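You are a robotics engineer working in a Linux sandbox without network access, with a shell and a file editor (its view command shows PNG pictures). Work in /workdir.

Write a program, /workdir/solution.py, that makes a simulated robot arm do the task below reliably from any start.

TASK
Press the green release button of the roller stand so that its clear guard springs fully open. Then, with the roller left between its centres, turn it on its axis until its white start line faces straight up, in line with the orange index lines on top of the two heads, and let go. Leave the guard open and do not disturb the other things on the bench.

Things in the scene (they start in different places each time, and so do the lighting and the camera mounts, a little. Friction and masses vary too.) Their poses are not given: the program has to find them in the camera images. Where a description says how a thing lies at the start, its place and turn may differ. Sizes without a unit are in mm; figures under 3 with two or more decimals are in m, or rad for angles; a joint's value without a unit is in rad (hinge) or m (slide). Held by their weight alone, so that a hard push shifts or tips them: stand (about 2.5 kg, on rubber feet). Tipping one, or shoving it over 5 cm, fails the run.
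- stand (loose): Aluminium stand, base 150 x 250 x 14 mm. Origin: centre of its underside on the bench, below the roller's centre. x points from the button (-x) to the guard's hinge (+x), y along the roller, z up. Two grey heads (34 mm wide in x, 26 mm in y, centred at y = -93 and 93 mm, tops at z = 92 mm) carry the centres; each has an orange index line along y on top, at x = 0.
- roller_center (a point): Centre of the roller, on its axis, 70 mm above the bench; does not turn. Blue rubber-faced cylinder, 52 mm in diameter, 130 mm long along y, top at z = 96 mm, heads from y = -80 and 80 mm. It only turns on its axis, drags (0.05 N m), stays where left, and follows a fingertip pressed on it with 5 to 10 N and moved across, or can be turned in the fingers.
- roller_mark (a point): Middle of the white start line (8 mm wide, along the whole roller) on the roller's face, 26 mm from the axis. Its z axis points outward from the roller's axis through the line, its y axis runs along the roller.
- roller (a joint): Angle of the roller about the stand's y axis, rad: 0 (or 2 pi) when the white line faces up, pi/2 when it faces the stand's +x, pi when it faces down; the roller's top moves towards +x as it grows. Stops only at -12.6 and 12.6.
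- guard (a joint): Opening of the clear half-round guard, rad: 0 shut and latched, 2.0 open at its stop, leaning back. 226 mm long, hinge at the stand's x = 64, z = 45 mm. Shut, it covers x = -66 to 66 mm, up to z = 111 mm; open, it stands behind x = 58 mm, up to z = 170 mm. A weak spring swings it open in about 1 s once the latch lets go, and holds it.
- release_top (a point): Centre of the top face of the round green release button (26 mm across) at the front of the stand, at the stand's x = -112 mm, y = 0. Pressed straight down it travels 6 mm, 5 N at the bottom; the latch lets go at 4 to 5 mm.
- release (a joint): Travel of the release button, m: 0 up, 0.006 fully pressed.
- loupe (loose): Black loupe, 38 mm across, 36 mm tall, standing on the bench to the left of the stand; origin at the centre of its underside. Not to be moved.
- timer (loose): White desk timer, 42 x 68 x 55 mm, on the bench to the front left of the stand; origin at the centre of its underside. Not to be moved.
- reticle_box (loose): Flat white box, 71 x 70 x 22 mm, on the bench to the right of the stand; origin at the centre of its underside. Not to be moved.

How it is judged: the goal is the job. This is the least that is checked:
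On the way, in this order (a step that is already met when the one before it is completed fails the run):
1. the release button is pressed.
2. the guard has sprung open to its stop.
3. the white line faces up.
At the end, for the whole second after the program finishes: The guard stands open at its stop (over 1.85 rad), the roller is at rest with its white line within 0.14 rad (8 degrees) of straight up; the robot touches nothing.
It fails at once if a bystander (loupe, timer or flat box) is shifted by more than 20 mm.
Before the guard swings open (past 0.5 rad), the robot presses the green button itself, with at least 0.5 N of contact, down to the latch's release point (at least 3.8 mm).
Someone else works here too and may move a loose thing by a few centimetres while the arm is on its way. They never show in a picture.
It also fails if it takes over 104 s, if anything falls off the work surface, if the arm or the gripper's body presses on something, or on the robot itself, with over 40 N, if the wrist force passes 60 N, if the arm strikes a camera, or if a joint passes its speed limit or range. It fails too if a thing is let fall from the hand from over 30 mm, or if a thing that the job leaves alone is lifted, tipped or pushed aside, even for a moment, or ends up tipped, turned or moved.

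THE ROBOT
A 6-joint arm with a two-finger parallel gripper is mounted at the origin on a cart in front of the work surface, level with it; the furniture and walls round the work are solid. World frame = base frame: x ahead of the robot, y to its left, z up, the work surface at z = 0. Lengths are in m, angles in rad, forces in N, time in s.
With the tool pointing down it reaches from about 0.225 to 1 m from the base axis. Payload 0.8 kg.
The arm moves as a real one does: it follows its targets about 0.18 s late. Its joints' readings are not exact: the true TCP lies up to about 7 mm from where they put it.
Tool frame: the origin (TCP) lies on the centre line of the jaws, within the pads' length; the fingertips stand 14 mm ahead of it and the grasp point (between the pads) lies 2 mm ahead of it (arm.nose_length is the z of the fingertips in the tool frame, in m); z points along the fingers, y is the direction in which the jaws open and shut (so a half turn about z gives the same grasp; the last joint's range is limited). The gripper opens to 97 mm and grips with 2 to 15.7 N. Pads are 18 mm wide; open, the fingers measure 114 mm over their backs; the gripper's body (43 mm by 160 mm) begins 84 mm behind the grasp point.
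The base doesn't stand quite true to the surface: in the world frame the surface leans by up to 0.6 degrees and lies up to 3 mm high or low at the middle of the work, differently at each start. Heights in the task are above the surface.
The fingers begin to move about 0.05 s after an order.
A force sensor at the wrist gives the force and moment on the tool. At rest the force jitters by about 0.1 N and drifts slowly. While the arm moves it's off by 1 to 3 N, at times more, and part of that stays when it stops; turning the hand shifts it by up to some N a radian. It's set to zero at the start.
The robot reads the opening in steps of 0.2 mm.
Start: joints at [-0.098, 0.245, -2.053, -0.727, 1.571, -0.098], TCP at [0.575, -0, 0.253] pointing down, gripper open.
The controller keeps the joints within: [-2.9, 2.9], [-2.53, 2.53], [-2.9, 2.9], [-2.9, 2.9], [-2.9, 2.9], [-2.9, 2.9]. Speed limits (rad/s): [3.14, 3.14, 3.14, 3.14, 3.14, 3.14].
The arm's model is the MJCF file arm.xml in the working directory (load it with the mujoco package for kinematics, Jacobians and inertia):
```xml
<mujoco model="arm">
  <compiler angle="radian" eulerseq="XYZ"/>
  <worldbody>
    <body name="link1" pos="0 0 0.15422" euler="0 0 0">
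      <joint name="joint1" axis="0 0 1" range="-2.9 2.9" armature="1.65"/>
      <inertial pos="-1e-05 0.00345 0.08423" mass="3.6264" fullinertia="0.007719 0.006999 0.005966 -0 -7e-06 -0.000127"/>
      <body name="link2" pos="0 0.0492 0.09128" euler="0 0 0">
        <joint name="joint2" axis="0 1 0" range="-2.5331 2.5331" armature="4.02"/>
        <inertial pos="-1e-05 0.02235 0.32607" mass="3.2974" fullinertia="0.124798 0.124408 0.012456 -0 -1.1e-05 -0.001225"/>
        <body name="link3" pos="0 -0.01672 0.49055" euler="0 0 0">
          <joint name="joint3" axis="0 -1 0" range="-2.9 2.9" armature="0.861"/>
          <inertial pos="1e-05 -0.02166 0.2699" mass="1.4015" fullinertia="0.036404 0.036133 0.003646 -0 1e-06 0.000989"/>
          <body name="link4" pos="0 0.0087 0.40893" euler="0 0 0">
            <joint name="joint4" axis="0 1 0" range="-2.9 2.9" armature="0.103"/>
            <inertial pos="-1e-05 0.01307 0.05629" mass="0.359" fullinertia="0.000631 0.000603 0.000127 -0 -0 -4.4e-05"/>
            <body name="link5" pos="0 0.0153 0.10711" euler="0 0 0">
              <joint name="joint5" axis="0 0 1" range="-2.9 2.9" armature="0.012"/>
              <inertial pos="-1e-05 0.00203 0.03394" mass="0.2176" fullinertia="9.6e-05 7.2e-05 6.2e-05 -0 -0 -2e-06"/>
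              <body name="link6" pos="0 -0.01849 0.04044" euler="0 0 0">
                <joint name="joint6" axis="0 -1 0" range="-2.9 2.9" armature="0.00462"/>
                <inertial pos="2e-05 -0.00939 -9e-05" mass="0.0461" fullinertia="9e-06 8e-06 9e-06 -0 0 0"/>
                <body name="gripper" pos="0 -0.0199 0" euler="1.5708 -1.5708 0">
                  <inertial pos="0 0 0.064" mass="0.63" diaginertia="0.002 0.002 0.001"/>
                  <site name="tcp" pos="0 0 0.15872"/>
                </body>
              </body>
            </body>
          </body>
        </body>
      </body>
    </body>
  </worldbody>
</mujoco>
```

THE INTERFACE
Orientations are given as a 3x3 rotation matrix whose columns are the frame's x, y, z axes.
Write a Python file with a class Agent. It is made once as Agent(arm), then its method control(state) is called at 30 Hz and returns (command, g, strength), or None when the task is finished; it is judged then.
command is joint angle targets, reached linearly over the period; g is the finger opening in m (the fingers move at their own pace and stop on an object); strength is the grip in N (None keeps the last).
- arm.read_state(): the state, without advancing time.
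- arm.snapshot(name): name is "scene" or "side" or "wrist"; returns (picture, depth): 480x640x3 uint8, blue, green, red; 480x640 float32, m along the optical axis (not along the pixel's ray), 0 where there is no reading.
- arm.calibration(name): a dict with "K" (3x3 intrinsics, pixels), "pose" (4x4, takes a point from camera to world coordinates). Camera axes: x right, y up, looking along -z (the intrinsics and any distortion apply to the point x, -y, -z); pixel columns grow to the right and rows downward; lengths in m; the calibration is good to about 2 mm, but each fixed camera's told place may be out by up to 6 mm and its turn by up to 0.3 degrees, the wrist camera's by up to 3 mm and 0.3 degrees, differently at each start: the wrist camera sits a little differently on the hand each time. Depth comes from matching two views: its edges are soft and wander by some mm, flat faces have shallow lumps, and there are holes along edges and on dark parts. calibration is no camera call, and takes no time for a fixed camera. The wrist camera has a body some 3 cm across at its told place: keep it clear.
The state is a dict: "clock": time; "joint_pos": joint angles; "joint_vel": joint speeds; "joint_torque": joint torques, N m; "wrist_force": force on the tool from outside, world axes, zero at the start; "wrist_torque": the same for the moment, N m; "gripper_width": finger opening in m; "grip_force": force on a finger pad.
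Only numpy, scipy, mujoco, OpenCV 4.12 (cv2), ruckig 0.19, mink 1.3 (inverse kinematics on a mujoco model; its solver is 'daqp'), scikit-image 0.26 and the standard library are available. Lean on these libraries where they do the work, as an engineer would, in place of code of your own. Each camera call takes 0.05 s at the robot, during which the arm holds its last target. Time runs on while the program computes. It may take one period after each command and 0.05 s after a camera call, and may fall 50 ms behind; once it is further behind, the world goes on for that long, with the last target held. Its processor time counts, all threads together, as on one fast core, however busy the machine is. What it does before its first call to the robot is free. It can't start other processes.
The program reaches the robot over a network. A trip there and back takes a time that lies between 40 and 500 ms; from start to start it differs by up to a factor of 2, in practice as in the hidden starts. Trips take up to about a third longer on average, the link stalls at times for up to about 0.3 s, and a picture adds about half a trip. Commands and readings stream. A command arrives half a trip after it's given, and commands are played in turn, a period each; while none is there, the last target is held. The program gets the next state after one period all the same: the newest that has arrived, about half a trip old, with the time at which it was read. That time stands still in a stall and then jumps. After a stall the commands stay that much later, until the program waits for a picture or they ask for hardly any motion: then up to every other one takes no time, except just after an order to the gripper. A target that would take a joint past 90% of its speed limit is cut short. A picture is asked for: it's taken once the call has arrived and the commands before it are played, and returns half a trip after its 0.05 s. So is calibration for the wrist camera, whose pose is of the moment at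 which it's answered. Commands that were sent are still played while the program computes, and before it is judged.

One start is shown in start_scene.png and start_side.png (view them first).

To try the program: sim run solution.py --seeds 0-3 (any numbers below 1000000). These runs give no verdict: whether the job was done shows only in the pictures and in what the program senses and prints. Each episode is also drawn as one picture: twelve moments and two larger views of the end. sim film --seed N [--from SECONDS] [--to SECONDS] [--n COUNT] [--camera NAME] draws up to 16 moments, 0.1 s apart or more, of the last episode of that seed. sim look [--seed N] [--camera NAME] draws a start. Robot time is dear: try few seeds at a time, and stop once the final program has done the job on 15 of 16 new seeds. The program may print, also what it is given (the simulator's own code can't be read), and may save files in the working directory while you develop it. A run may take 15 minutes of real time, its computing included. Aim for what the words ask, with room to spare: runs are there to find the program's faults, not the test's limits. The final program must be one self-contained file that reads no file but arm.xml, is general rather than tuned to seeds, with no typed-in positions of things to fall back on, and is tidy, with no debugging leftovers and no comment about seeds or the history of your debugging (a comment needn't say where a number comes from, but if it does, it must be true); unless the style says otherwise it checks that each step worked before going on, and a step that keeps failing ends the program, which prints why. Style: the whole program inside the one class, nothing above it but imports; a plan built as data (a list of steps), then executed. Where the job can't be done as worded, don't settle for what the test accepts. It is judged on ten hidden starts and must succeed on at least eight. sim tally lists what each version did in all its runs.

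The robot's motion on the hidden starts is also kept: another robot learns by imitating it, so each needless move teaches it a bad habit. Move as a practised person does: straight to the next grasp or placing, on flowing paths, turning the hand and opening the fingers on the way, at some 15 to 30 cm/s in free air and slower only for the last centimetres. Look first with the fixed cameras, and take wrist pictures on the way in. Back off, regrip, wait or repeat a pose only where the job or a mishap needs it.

View /workdir/start_scene.png

View /workdir/start_side.png

```bash
cd /workdir; ls -la; sim --help; cat arm.xml | head -5; nproc; python -V
```

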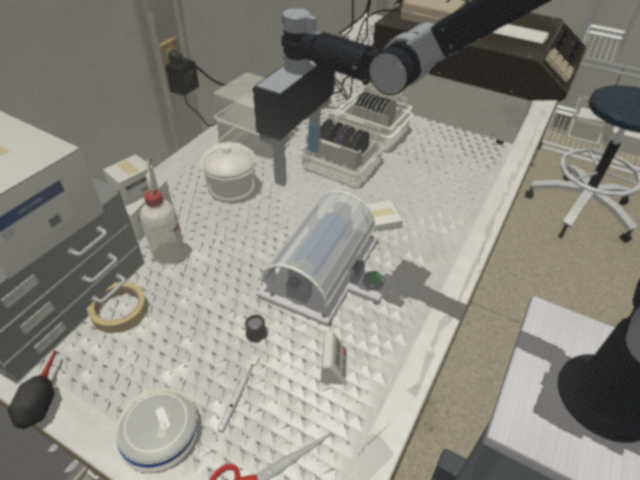

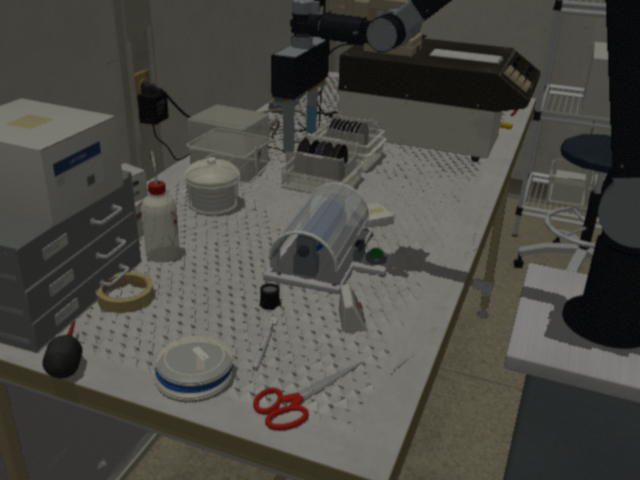

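```text
total 864
drwxr-xr-x  3 agent agent   4096 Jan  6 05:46 .
drwxr-xr-x 23 root  root    4096 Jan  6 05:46 ..
-rw-r--r--  1 agent agent   2066 Jan  1  1970 arm.xml
drwxr-xr-x  2 agent agent   4096 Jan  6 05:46 pics
-rw-r--r--  1 agent agent 471533 Jan  1  1970 start_scene.png
-rw-r--r--  1 agent agent 390771 Jan  1  1970 start_side.png
usage: sim [-h] {run,look,film,tally} ...

positional arguments:
  {run,look,film,tally}

options:
  -h, --help            show this help message and exit
<mujoco model="arm">
  <compiler angle="radian" eulerseq="XYZ"/>
  <worldbody>
    <body name="link1" pos="0 0 0.15422" euler="0 0 0">
      <joint name="joint1" axis="0 0 1" range="-2.9 2.9" armature="1.65"/>
4
Python 3.13.15
```

```bash
cd /workdir; for c in run look film tally; do sim $c --help; done; ls pics; sim tally; sim look --seed 1 --camera wrist; sim look --seed 1; sim look --seed 2
```

```text
usage: sim run [-h] [--seeds SEEDS] [--film] program

positional arguments:
  program

options:
  -h, --help     show this help message and exit
  --seeds SEEDS
  --film
usage: sim look [-h] [--seed SEED] [--camera CAMERA]

options:
  -h, --help       show this help message and exit
  --seed SEED
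  --camera CAMERA
usage: sim film [-h] [--seed SEED] [--from START] [--to STOP] [--n N]
                [--camera CAMERA]

options:
  -h, --help       show this help message and exit
  --seed SEED
  --from START
  --to STOP
  --n N
  --camera CAMERA
usage: sim tally [-h] [program]

positional arguments:
  program

options:
  -h, --help  show this help message and exit
no runs yet
picture: /workdir/pics/look_1.png
picture: /workdir/pics/look_2.png
picture: /workdir/pics/look_3.png
```

View /workdir/pics/look_1.png

View /workdir/pics/look_2.png

View /workdir/pics/look_3.png

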